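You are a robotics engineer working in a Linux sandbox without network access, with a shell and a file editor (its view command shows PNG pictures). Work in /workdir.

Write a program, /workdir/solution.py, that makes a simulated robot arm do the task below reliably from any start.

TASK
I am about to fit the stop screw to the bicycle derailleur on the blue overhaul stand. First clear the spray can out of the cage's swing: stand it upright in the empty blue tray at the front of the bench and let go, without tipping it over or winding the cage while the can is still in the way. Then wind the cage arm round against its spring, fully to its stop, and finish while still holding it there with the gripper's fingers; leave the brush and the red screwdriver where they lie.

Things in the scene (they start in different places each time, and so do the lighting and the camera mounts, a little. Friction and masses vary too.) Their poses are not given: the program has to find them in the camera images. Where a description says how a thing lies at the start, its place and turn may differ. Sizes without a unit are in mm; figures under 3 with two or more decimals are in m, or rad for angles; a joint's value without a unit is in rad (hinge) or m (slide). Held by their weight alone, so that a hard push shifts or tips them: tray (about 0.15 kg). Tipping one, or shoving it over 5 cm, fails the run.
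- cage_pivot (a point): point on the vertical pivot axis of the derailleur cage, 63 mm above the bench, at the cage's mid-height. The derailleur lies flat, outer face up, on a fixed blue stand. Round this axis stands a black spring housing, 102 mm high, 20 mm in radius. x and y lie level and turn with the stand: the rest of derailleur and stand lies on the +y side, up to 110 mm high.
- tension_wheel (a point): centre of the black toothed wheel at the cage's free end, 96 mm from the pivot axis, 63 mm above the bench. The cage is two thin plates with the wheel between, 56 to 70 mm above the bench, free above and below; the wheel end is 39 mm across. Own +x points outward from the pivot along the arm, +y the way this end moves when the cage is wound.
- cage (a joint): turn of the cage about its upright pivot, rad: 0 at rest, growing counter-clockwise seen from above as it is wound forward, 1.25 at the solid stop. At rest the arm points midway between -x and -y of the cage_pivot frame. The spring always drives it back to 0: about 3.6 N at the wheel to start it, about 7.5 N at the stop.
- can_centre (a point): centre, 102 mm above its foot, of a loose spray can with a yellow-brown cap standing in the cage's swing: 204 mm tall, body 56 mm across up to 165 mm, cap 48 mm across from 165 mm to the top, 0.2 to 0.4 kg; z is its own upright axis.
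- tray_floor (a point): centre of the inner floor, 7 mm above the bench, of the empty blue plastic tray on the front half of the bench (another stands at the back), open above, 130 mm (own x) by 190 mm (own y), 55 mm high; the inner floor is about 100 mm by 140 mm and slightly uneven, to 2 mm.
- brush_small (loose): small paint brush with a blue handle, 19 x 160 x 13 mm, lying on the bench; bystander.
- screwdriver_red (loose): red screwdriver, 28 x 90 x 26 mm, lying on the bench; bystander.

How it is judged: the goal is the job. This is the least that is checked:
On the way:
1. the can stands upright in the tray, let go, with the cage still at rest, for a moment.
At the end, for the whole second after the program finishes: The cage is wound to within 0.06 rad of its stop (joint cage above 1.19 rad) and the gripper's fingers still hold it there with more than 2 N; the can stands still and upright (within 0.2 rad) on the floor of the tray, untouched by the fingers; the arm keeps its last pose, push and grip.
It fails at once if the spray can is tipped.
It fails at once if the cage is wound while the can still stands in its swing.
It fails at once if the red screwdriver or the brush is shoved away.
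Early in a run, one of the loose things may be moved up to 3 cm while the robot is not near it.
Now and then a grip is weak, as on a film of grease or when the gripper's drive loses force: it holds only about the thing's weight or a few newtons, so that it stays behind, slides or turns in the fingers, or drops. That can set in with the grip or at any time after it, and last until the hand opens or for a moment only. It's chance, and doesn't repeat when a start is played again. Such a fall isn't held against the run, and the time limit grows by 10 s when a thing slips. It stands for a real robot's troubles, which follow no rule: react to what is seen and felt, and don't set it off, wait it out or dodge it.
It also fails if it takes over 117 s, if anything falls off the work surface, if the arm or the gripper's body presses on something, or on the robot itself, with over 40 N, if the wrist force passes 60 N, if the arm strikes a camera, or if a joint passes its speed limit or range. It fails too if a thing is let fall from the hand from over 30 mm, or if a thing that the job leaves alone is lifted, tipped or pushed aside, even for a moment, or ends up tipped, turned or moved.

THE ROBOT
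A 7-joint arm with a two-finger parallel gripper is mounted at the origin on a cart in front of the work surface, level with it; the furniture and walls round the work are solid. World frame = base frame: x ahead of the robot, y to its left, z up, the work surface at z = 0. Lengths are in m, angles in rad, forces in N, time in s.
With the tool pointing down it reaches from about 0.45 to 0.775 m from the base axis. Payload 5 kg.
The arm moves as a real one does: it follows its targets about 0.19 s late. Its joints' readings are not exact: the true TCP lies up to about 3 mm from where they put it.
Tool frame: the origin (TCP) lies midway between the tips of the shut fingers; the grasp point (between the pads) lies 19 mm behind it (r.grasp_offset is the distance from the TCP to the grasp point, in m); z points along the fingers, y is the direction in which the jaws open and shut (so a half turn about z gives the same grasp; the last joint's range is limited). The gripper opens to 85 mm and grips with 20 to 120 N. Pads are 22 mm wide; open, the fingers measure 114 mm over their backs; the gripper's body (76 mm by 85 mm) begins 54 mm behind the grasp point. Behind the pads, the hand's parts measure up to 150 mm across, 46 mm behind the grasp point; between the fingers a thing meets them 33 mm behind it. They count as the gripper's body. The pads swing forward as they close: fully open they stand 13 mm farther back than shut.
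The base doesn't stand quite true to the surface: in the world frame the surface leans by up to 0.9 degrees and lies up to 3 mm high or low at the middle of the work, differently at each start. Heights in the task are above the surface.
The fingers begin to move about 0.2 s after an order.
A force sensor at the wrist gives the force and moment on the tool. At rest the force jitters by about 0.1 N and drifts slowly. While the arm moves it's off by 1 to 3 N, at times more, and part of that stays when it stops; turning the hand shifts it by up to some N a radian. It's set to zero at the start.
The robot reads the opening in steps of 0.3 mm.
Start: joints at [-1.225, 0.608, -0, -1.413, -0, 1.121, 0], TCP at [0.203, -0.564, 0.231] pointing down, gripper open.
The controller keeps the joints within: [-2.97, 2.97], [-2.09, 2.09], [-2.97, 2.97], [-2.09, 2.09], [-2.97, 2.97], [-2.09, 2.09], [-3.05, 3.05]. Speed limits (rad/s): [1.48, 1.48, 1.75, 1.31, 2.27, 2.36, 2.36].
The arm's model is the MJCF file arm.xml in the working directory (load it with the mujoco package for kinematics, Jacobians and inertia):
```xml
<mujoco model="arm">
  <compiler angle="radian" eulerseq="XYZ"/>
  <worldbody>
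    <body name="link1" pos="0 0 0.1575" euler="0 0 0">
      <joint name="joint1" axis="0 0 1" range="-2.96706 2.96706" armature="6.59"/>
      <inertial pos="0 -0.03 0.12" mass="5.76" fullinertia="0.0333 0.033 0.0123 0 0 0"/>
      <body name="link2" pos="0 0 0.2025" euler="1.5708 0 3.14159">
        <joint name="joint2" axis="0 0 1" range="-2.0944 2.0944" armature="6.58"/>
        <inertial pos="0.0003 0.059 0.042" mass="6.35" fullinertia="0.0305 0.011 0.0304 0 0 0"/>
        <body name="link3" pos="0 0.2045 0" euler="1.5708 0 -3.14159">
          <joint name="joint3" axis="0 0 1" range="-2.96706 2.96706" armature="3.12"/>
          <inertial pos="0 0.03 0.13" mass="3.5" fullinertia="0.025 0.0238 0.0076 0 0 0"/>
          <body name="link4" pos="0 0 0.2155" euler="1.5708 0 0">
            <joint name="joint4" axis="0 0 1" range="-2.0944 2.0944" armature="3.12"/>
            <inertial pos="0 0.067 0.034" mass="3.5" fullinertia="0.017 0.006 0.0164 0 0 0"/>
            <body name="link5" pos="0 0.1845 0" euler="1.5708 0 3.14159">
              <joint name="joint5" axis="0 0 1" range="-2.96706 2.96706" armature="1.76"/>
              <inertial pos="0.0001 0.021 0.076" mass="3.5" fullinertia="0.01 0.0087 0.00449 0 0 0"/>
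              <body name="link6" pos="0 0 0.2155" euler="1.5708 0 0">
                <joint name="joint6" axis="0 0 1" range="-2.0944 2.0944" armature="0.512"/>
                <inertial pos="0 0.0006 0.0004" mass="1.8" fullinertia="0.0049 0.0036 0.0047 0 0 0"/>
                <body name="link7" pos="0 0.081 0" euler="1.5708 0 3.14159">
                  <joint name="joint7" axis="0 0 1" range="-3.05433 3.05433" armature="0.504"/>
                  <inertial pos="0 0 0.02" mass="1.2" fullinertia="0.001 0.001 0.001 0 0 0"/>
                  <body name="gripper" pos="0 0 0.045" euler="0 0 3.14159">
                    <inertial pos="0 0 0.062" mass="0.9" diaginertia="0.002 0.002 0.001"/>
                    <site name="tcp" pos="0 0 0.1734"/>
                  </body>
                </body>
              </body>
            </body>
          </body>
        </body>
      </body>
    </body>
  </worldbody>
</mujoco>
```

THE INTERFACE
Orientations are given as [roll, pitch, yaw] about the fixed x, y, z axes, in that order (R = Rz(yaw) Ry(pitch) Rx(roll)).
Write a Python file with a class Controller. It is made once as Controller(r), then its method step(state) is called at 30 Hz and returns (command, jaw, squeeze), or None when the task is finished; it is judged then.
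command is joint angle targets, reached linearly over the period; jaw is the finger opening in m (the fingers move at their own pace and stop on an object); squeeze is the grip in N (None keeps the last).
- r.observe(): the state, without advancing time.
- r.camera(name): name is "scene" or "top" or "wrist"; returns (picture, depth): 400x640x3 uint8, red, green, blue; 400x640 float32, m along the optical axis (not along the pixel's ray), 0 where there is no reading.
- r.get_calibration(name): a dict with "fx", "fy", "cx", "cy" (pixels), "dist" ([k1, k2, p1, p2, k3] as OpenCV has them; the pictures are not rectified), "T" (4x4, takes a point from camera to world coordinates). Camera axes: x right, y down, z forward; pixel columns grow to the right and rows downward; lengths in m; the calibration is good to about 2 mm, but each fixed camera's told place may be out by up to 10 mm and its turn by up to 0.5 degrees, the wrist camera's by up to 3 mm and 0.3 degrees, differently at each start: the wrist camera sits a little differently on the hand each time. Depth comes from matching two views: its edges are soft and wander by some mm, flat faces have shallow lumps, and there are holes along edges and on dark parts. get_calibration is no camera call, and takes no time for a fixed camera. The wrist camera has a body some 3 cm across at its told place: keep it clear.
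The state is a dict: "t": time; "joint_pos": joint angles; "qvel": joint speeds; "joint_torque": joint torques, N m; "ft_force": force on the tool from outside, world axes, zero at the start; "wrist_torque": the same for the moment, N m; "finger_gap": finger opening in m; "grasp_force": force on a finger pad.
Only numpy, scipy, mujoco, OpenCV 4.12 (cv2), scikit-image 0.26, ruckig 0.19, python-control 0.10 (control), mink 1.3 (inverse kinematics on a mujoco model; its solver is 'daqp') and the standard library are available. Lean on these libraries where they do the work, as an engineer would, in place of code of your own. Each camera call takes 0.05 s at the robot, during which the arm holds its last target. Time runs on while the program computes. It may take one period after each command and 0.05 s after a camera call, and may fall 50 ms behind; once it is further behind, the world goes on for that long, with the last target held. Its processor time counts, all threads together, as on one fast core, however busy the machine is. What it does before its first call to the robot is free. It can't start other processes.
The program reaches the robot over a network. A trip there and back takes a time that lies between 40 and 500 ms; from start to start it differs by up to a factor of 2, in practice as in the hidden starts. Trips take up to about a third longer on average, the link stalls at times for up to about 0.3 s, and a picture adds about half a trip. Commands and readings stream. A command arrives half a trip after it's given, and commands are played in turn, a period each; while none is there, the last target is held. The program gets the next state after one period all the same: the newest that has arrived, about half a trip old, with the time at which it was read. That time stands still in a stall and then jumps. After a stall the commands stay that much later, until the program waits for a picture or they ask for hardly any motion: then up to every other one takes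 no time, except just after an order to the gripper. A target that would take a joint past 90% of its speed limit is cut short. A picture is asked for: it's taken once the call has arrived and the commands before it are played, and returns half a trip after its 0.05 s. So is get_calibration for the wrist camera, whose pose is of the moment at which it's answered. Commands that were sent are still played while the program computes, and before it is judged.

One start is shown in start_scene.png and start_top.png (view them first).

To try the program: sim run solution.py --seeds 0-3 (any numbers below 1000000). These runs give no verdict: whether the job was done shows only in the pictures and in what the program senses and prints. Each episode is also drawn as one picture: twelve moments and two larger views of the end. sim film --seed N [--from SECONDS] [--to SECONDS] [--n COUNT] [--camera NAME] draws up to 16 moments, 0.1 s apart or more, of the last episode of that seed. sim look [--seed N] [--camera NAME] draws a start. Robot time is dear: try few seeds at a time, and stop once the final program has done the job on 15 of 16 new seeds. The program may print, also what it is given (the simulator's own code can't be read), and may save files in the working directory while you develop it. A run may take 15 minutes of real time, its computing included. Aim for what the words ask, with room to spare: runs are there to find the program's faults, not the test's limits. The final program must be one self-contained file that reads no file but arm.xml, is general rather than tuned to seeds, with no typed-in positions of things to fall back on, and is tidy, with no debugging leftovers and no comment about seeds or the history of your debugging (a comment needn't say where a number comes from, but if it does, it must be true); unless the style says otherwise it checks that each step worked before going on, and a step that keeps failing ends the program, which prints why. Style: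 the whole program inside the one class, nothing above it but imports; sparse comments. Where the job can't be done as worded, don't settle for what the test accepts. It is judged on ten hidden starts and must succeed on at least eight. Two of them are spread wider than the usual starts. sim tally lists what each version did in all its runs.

View /workdir/start_scene.png

View /workdir/start_top.png

```bash
cd /workdir; ls -la; cat arm.xml | head -5; sim --help; nproc; python -V
```

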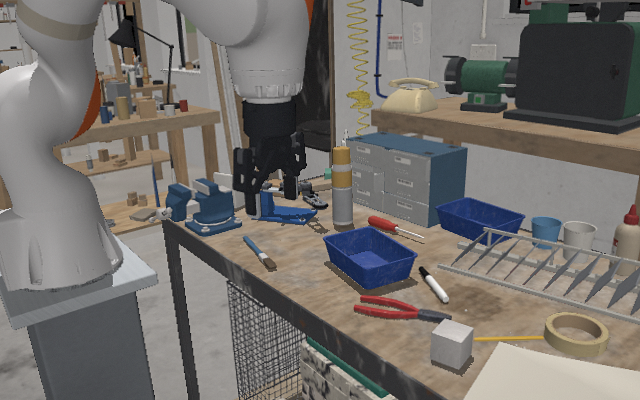

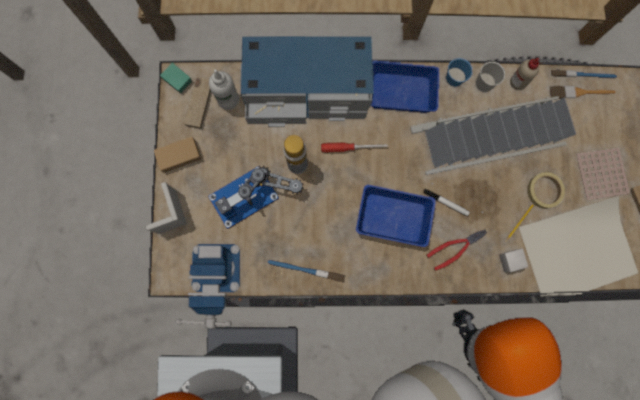

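```text
total 772
drwxr-xr-x  3 agent agent   4096 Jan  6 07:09 .
drwxr-xr-x 23 root  root    4096 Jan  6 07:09 ..
-rw-r--r--  1 agent agent   2247 Jan  1  1970 arm.xml
drwxr-xr-x  2 agent agent   4096 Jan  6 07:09 pics
-rw-r--r--  1 agent agent 400679 Jan  1  1970 start_scene.png
-rw-r--r--  1 agent agent 370389 Jan  1  1970 start_top.png
<mujoco model="arm">
  <compiler angle="radian" eulerseq="XYZ"/>
  <worldbody>
    <body name="link1" pos="0 0 0.1575" euler="0 0 0">
      <joint name="joint1" axis="0 0 1" range="-2.96706 2.96706" armature="6.59"/>
usage: sim [-h] {run,look,film,tally} ...

positional arguments:
  {run,look,film,tally}

options:
  -h, --help            show this help message and exit
4
Python 3.13.15
```

```bash
cd /workdir; sim run --help; sim look --help; sim film --help; sim tally --help; ls pics; for s in 1 2 3; do sim look --seed $s --camera top; done; sim look --seed 1 --camera wrist
```

```text
usage: sim run [-h] [--seeds SEEDS] [--film] program

positional arguments:
  program

options:
  -h, --help     show this help message and exit
  --seeds SEEDS
  --film
usage: sim look [-h] [--seed SEED] [--camera CAMERA]

options:
  -h, --help       show this help message and exit
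  --seed SEED
  --camera CAMERA
usage: sim film [-h] [--seed SEED] [--from START] [--to STOP] [--n N]
                [--camera CAMERA]

options:
  -h, --help       show this help message and exit
  --seed SEED
  --from START
  --to STOP
  --n N
  --camera CAMERA
usage: sim tally [-h] [program]

positional arguments:
  program

options:
  -h, --help  show this help message and exit
picture: /workdir/pics/look_1.png
picture: /workdir/pics/look_2.png
picture: /workdir/pics/look_3.png
picture: /workdir/pics/look_4.png
```

View /workdir/pics/look_1.png

View /workdir/pics/look_2.png

View /workdir/pics/look_3.png

View /workdir/pics/look_4.png

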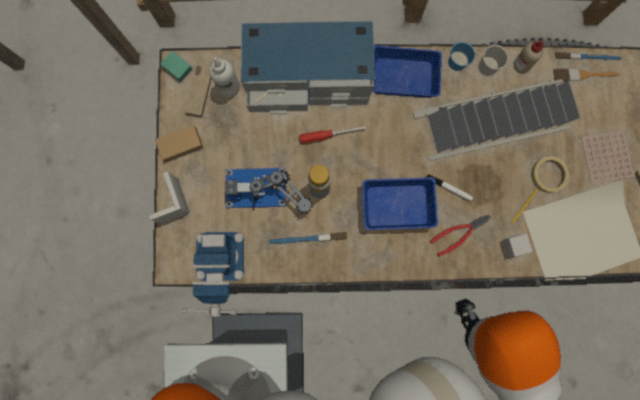

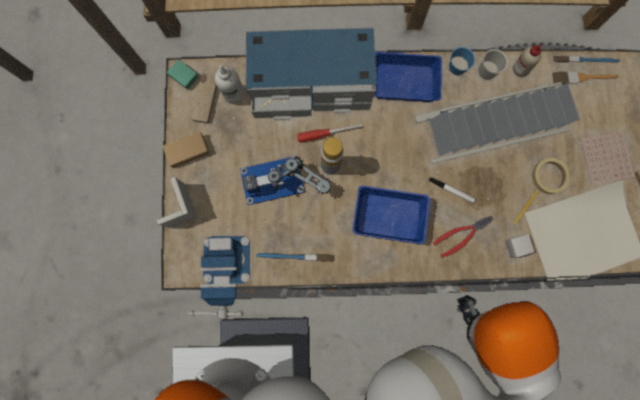

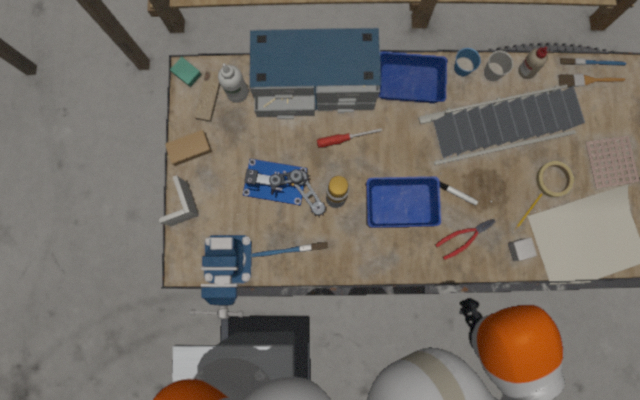

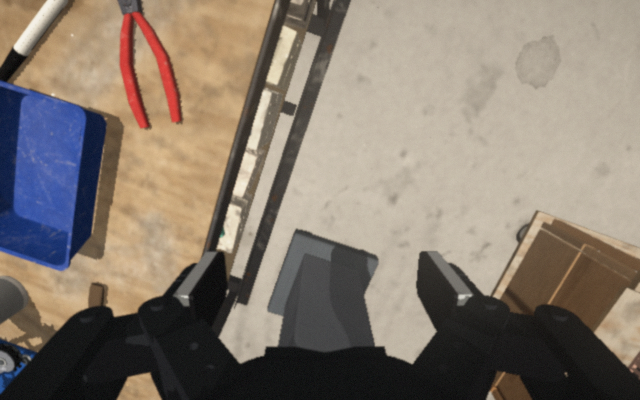

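```bash
cd /workdir; mkdir -p dev data; cat > dev/cap.py <<'E'
import numpy as np, pickle, time, os
class Controller:
    def __init__(s, r):
        s.r=r
        d={}
        st=r.observe(); print(st); print(r.grasp_offset, [a for a in dir(r) if not a.startswith('_')])
        for n in ['top','scene','wrist']:
            d[n]=(*r.camera(n), r.get_calibration(n))
            print(n, r.observe()['t'], d[n][2])
        d['st']=st
        k=len(os.listdir('/workdir/data'))
        pickle.dump(d,open(f'/workdir/data/cap{k}.pkl','wb'))
    def step(s, st):
        return None
E
sim run dev/cap.py --seeds 0-1; ls data
```

```text
seed 0: ran (4.48 s)
  peaks (forces smoothed over 0.04 s; joint_speed as a share of its limit): {'wrist_N': 0.04, 'joint_speed': 0.0}
  printed:
    {'t': 0.0, 'joint_pos': array([-1.22502895e+00,  6.07784097e-01,  5.54895954e-05, -1.41318864e+00,
           -5.86083909e-08,  1.12052499e+00,  5.46062305e-05]), 'qvel': array([-1.48109257e-03, -7.83610382e-04, -1.25529242e-03,  3.11535920e-05,
            7.43949611e-04,  2.88219094e-03,  3.07704004e-04]), 'joint_torque': array([-1.41051550e-01, -5.79945167e+01, -5.54143880e-01,  2.39755254e+01,
           -6.47000661e-01, -1.43850985e-02,  7.57442762e-03]), 'ft_force': array([0., 0., 0.]), 'wrist_torque': array([-0.00213898, -0.00138357, -0.00321736]), 'grasp_force': 0.0, 'finger_gap': 0.08556}
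    0.0187 ['Unreachable', 'camera', 'get_calibration', 'grasp_offset', 'observe']
    top 0.5833 {'fx': 526.072036629024, 'fy': 526.072036629024, 'cx': 322.3619089727412, 'cy': 199.5819144132022, 'dist': array([-0.11151699,  0.        ,  0.        ,  0.        ,  0.        ]), 'T': array([[-2.25201900e-04, -9.88120426e-01,  1.53681400e-01,
             3.40361824e-01],
           [-9.99978970e-01,  1.21860449e-03,  6.36987185e-03,
            -2.45726947e-01],
           [-6.48147734e-03, -1.53676733e-01, -9.88099920e-01,
             1.39056350e+00],
           [ 0.00000000e+00,  0.00000000e+00,  0.00000000e+00,
             1.00000000e+00]])}
    scene 1.5 {'fx': 507.94223629472935, 'fy': 507.94223629472935, 'cx': 318.5402512239279, 'cy': 206.67219882932534, 'dist': array([-0.07102451,  0.        ,  0.        ,  0.        ,  0.        ]), 'T': array([[ 0.78095365, -0.2168668 ,  0.58573047, -0.19466674],
           [-0.62334771, -0.21152686,  0.75279082, -1.18506752],
           [-0.03935761, -0.95300849, -0.3003761 ,  0.45884188],
           [ 0.        ,  0.        ,  0.        ,  1.        ]])}
    wrist 2.85 {'fx': 323.05009837174595, 'fy': 323.05009837174595, 'cx': 317.37706376284655, 'cy': 196.97576133757843, 'dist': array([-0.05775233,  0.        ,  0.        ,  0.        ,  0.        ]), 'T': array([[-9.40660031e-01, -3.26832263e-01, -9.13201922e-02,
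             2.30082877e-01],
           [-3.39349386e-01,  9.05294333e-01,  2.55507662e-01,
            -6.27874204e-01],
           [-8.36494917e-04,  2.71335297e-01, -9.62484523e-01,
             3.73505257e-01],
           [ 0.00000000e+00,  0.00000000e+00,  0.00000000e+00,
             1.00000000e+00]])}
seed 1: ran (3.45 s)
  peaks (forces smoothed over 0.04 s; joint_speed as a share of its limit): {'wrist_N': 0.03, 'joint_speed': 0.0}
  printed:
    {'t': 0.0, 'joint_pos': array([-1.22499384e+00,  6.07816194e-01,  6.53755503e-06, -1.41322351e+00,
            9.82861195e-06,  1.12061771e+00, -1.47594718e-05]), 'qvel': array([-1.34734271e-03,  3.62940266e-05,  1.81071723e-03,  1.72517626e-03,
            8.39440437e-04,  1.38549600e-03,  8.70710041e-04]), 'joint_torque': array([ 7.08042279e-01, -5.81394058e+01, -1.48752526e-01,  2.39190494e+01,
           -6.01921085e-01,  1.11546568e-03,  7.43802301e-03]), 'ft_force': array([0., 0., 0.]), 'wrist_torque': array([ 0.00317492, -0.00726408,  0.00214915]), 'grasp_force': 0.0, 'finger_gap': 0.08556}
    0.0187 ['Unreachable', 'camera', 'get_calibration', 'grasp_offset', 'observe']
    top 0.3917 {'fx': 526.072036629024, 'fy': 526.072036629024, 'cx': 322.3619089727412, 'cy': 199.5819144132022, 'dist': array([-0.11151699,  0.        ,  0.        ,  0.        ,  0.        ]), 'T': array([[-0.01898665, -0.99287556,  0.11763343,  0.35198321],
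           [-0.99981629,  0.01854565, -0.00484249, -0.24216408],
           [ 0.0026264 , -0.11770376, -0.99304528,  1.38226015],
           [ 0.        ,  0.        ,  0.        ,  1.        ]])}
    scene 1.05 {'fx': 507.94223629472935, 'fy': 507.94223629472935, 'cx': 318.5402512239279, 'cy': 206.67219882932534, 'dist': array([-0.07102451,  0.        ,  0.        ,  0.        ,  0.        ]), 'T': array([[ 0.78316553, -0.20623403,  0.5866168 , -0.17108177],
           [-0.62167609, -0.23987611,  0.74563952, -1.16126883],
           [-0.01306089, -0.94864481, -0.31607347,  0.47194635],
           [ 0.        ,  0.        ,  0.        ,  1.        ]])}
    wrist 1.975 {'fx': 323.05009837174595, 'fy': 323.05009837174595, 'cx': 317.37706376284655, 'cy': 196.97576133757843, 'dist': array([-0.05775233,  0.        ,  0.        ,  0.        ,  0.        ]), 'T': array([[-9.40660040e-01, -3.26832114e-01, -9.13206356e-02,
             2.30084020e-01],
           [-3.39349363e-01,  9.05294246e-01,  2.55508000e-01,
            -6.27873850e-01],
           [-8.36173968e-04,  2.71335765e-01, -9.62484391e-01,
             3.73504947e-01],
           [ 0.00000000e+00,  0.00000000e+00,  0.00000000e+00,
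             1.00000000e+00]])}
2 run
cap0.pkl
cap1.pkl
```

```bash
cd /workdir; cat > dev/u.py <<'E'
import numpy as np, cv2, pickle, mujoco
np.set_printoptions(precision=4,suppress=True,linewidth=150)
def cloud(img,dep,c):
    K=np.array([[c['fx'],0,c['cx']],[0,c['fy'],c['cy']],[0,0,1]])
    u,v=np.meshgrid(np.arange(640),np.arange(400))
    n=cv2.undistortPoints(np.stack([u,v],-1).reshape(-1,1,2).astype(np.float32),K,c['dist']).reshape(400,640,2)
    P=np.dstack([n*dep[...,None],dep])
    return P@c['T'][:3,:3].T+c['T'][:3,3]
def ortho(P,img,ok,x0,x1,y0,y1,res,zmax=.25):
    H=int((x1-x0)/res);W=int((y1-y0)/res)
    p=P[ok];c=img[ok];o=np.argsort(p[:,2]);p=p[o];c=c[o]
    i=((x1-p[:,0])/res).astype(int);j=((y1-p[:,1])/res).astype(int)
    k=(i>=0)&(i<H)&(j>=0)&(j<W)&(p[:,2]<zmax+.05)
    A=np.zeros((H,W,3),np.uint8);Z=np.full((H,W),-1.)
    A[i[k],j[k]]=c[k][:,::-1];Z[i[k],j[k]]=p[k,2]
    Zc=cv2.applyColorMap(np.clip((Z+.01)/zmax*255,0,255).astype(np.uint8),cv2.COLORMAP_TURBO);Zc[Z==-1]=0
    return np.hstack([A,Zc])
m=mujoco.MjModel.from_xml_path('/workdir/arm.xml');dd=mujoco.MjData(m)
def fk(q):
    dd.qpos[:]=q;mujoco.mj_kinematics(m,dd);T=np.eye(4);T[:3,:3]=dd.site_xmat[0].reshape(3,3);T[:3,3]=dd.site_xpos[0];return T
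E
cat > dev/v.py <<'E'
from u import *
for k in (0,1):
    d=pickle.load(open(f'/workdir/data/cap{k}.pkl','rb'))
    T=fk(d['st']['joint_pos']);print(T);print(np.linalg.inv(T)@d['wrist'][2]['T'])
    img,dep,c=d['top'];P=cloud(img,dep,c)
    o=ortho(P,img,dep>0,.25,1.0,-.6,.25,.003)
    cv2.imwrite(f'/workdir/pics/o{k}.png',cv2.resize(o,None,fx=3,fy=3,interpolation=0))
E
cd dev; python v.py
```

View /workdir/pics/o0.png

```text
[[ 0.339  -0.9408 -0.      0.2034]
 [-0.9408 -0.339   0.0001 -0.5645]
 [-0.0001 -0.     -1.      0.2313]
 [ 0.      0.      0.      1.    ]]
[[ 0.0004 -0.9625 -0.2713  0.0687]
 [ 1.      0.0006 -0.0007 -0.0036]
 [ 0.0008 -0.2713  0.9625 -0.1422]
 [ 0.      0.      0.      1.    ]]
[[ 0.3389 -0.9408  0.0001  0.2034]
 [-0.9408 -0.3389 -0.0001 -0.5645]
 [ 0.0001 -0.     -1.      0.2313]
 [ 0.      0.      0.      1.    ]]
[[ 0.0005 -0.9625 -0.2714  0.0687]
 [ 1.      0.0007 -0.0006 -0.0036]
 [ 0.0008 -0.2714  0.9625 -0.1422]
 [ 0.      0.      0.      1.    ]]
```

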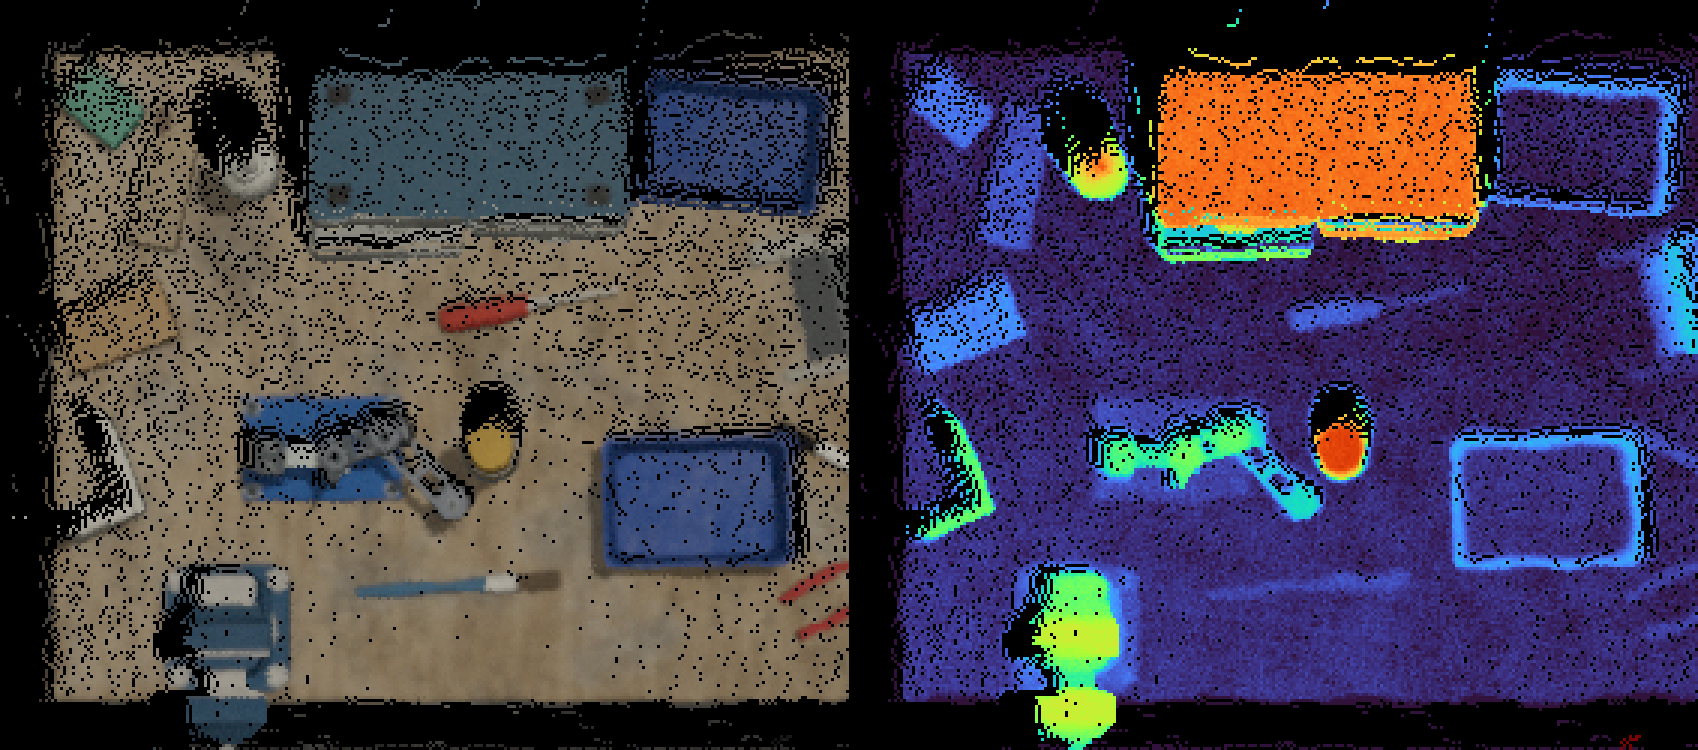

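```bash
cd /workdir; cat > dev/cap2.py <<'E'
import numpy as np, pickle, os, mujoco, mink, ruckig
class Controller:
    def __init__(s, r):
        s.r=r
        s.model=mujoco.MjModel.from_xml_path('arm.xml')
        s.cfg=mink.Configuration(s.model)
        s.task=mink.FrameTask('tcp','site',1.0,0.5,lm_damping=1e-4)
        s.post=mink.PostureTask(s.model,[0,0,2e-2,0,0,0,0]); s.post.set_target(np.zeros(7))
        s.lim=[mink.ConfigurationLimit(s.model,min_distance_from_limits=0.08)]
        s.st=r.observe(); s.q=s.st['joint_pos'].copy(); s.cfg.update(s.q)
        T=s.cfg.get_transform_frame_to_world('tcp','site').as_matrix()
        s.x=np.r_[T[:3,3],np.arctan2(T[1,0],T[0,0])]
        s.jaw=.085; s.log=[]; s.pics=[]
        s.g=s.run()
    def ik(s,x):
        c,n=np.cos(x[3]),np.sin(x[3])
        T=np.eye(4);T[:3,:3]=[[c,n,0],[n,-c,0],[0,0,-1]];T[:3,3]=x[:3]
        s.task.set_target(mink.SE3.from_matrix(T))
        for _ in range(2):
            s.cfg.integrate_inplace(mink.solve_ik(s.cfg,[s.task,s.post],1.,'daqp',1e-6,limits=s.lim),1.)
        s.q=s.cfg.q;s.x=np.array(x)
    def move(s,x,v=.25):
        o=ruckig.Ruckig(4);i=ruckig.InputParameter(4);t=ruckig.Trajectory(4)
        i.current_position=s.x;i.target_position=x;i.max_velocity=[v,v,v,1.];i.max_acceleration=[.5,.5,.5,2];i.max_jerk=[3,3,3,10]
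        i.synchronization=ruckig.Synchronization.Phase
        o.calculate(i,t)
        for k in range(1,int(t.duration*30)+2):
            s.ik(t.at_time(min(k/30,t.duration))[0]);yield
        for k in range(40): yield
    def pic(s,n):
        s.pics.append((n,*s.r.camera(n),s.r.get_calibration(n),s.st['joint_pos'],s.st['t']))
    def run(s):
        s.pic('top')
        yield from s.move([.3,-.52,.29,-.9])
        yield from s.move([.5,-.4,.27,0]); s.pic('wrist')
        yield from s.move([.55,-.24,.25,0]); s.pic('wrist'); s.pic('scene'); s.pic('top')
        yield from s.move([.5,-.2,.25,.8]); s.pic('wrist')
        yield from s.move([.52,-.1,.25,.0]);
        yield from s.move([.52,-.1,.16,.0]); s.pic('wrist')
        s.jaw=0.048
        for k in range(40): yield
        s.pic('wrist')
        k=len(os.listdir('/workdir/data'))
        pickle.dump((s.pics,s.log),open(f'/workdir/data/w{k}.pkl','wb'))
    def step(s, st):
        s.st=st
        try: next(s.g)
        except StopIteration: return None
        s.log.append((st,s.q.copy(),s.x.copy()))
        return s.q,s.jaw,40
E
sim run dev/cap2.py --seeds 0-1; ls data pics
```

```text
seed 0: ran (28.97 s)
  peaks (forces smoothed over 0.04 s; joint_speed as a share of its limit): {'wrist_N': 1.19, 'joint_speed': 0.51}
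seed 1: ran (25.4 s, 0.07 s of it while the program computed)
  peaks (forces smoothed over 0.04 s; joint_speed as a share of its limit): {'wrist_N': 1.46, 'joint_speed': 0.51}
seed 0 drawn, picture: /workdir/pics/film_4_0.png
seed 1 drawn, picture: /workdir/pics/film_4_1.png
2 run
data:
cap0.pkl
cap1.pkl
w2.pkl
w3.pkl

pics:
film_4_0.png
film_4_1.png
look_1.png
look_2.png
look_3.png
look_4.png
o0.png
o1.png
```

```bash
cd /workdir/dev; cat > v2.py <<'E'
from u import *
pics,log=pickle.load(open('/workdir/data/w2.pkl','rb'))
rows=[]
for n,img,dep,c,q,t in pics:
    if n!='wrist':continue
    dc=cv2.applyColorMap(np.clip(dep/.5*255,0,255).astype(np.uint8),cv2.COLORMAP_TURBO);dc[dep==0]=0
    rows.append(np.hstack([img[...,::-1],dc]));print(dep[dep>0].min(), (np.linalg.inv(fk(q))@c['T'])[:3,3])
cv2.imwrite('/workdir/pics/a.png',np.vstack(rows))
for st,q,x in log[::20]: print(round(st['t'],2),x,fk(st['joint_pos'])[:3,3]-x[:3],st['ft_force'],st['finger_gap'])
E
python v2.py
```

View /workdir/pics/a.png

```text
0.05507518 [ 0.0687 -0.0036 -0.1422]
0.05525284 [ 0.0687 -0.0036 -0.1422]
0.055200733 [ 0.0687 -0.0036 -0.1422]
0.05518887 [ 0.0687 -0.0037 -0.1422]
0.05530248 [ 0.0687 -0.0037 -0.1422]
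0.0 [ 0.2034 -0.5644  0.2313 -1.2249] [-0. -0. -0.] [0. 0. 0.] 0.08556
1.07 [ 0.2801 -0.5327  0.2742 -0.9708] [-0.0758 -0.0308 -0.0419] [-0.8489 -0.5236 -0.5026] 0.08487
1.73 [ 0.3  -0.52  0.29 -0.9 ] [-0.0172 -0.0109 -0.0131] [ 1.2039  0.9272 -0.2272] 0.08487
2.36 [ 0.3  -0.52  0.29 -0.9 ] [-0. -0. -0.] [0.5647 0.5336 0.0045] 0.08487
3.07 [ 0.3096 -0.5142  0.289  -0.8567] [-0.0096 -0.0058  0.0009] [ 0.3877  0.555  -0.0535] 0.08487
3.72 [ 0.4369 -0.4378  0.2763 -0.2838] [-0.1174 -0.0706  0.0117] [-0.1224  0.2642  0.0947] 0.08487
4.37 [ 0.5  -0.4   0.27  0.  ] [-0.0528 -0.0324  0.0054] [2.4555 2.0899 1.7684] 0.08487
5.05 [ 0.5  -0.4   0.27  0.  ] [-0.0004 -0.0003  0.    ] [0.7615 2.8405 0.0574] 0.08487
5.73 [ 0.5  -0.4   0.27  0.  ] [ 0. -0. -0.] [0.864  2.8459 0.1786] 0.08487
7.35 [ 0.5259 -0.3172  0.2596  0.    ] [-0.0254 -0.0813  0.0101] [0.2111 1.9899 0.1975] 0.08487
7.99 [ 0.55 -0.24  0.25  0.  ] [-0.0225 -0.0739  0.0092] [0.4672 3.2955 1.0645] 0.08487
8.66 [ 0.55 -0.24  0.25  0.  ] [-0.0002 -0.0007  0.0001] [ 0.7421  2.8919 -0.0926] 0.08487
9.34 [ 0.55 -0.24  0.25  0.  ] [-0.  0. -0.] [0.7345 2.6873 0.0406] 0.08487
12.09 [ 0.5302 -0.2242  0.25    0.3167] [ 0.0195 -0.0156  0.    ] [ 1.3322  2.6284 -0.1012] 0.08487
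12.72 [ 0.5005 -0.2004  0.25    0.7923] [ 0.0297 -0.0237  0.    ] [0.1894 2.6994 1.1582] 0.08487
13.42 [ 0.5  -0.2   0.25  0.8 ] [ 0.0009 -0.0007  0.    ] [-0.4864  4.2304 -0.0591] 0.08487
14.07 [ 0.5  -0.2   0.25  0.8 ] [-0. -0. -0.] [-0.2251  4.3054  0.1093] 0.08487
15.77 [ 0.5034 -0.1828  0.25    0.6622] [-0.0035 -0.0172 -0.    ] [-0.0608  4.3875 -0.0273] 0.08487
16.42 [ 0.5181 -0.1093  0.25    0.0744] [-0.0133 -0.0669  0.    ] [-0.3142  3.7169 -0.1749] 0.08487
17.09 [ 0.52 -0.1   0.25  0.  ] [-0.0016 -0.0081 -0.    ] [ 0.9058  3.2181 -0.2008] 0.08487
17.75 [ 0.52 -0.1   0.25  0.  ] [0. 0. 0.] [1.1532 2.5873 0.0915] 0.08487
18.4 [ 0.52   -0.1     0.2377  0.    ] [ 0.     -0.      0.0123] [ 1.1519  2.7621 -0.1436] 0.08487
19.05 [ 0.52   -0.1     0.1601  0.    ] [ 0.0002 -0.      0.0749] [0.8698 3.075  0.8692] 0.08487
19.73 [ 0.52 -0.1   0.16  0.  ] [-0.     -0.      0.0016] [ 0.8271  2.6874 -0.2068] 0.08487
20.43 [ 0.52 -0.1   0.16  0.  ] [-0.  0. -0.] [0.8789 2.7847 0.0161] 0.08487
22.07 [ 0.52 -0.1   0.16  0.  ] [ 0.  0. -0.] [0.9421 2.7614 0.1738] 0.08487
22.76 [ 0.52 -0.1   0.16  0.  ] [-0. -0. -0.] [0.9881 2.6051 0.1995] 0.047955
```

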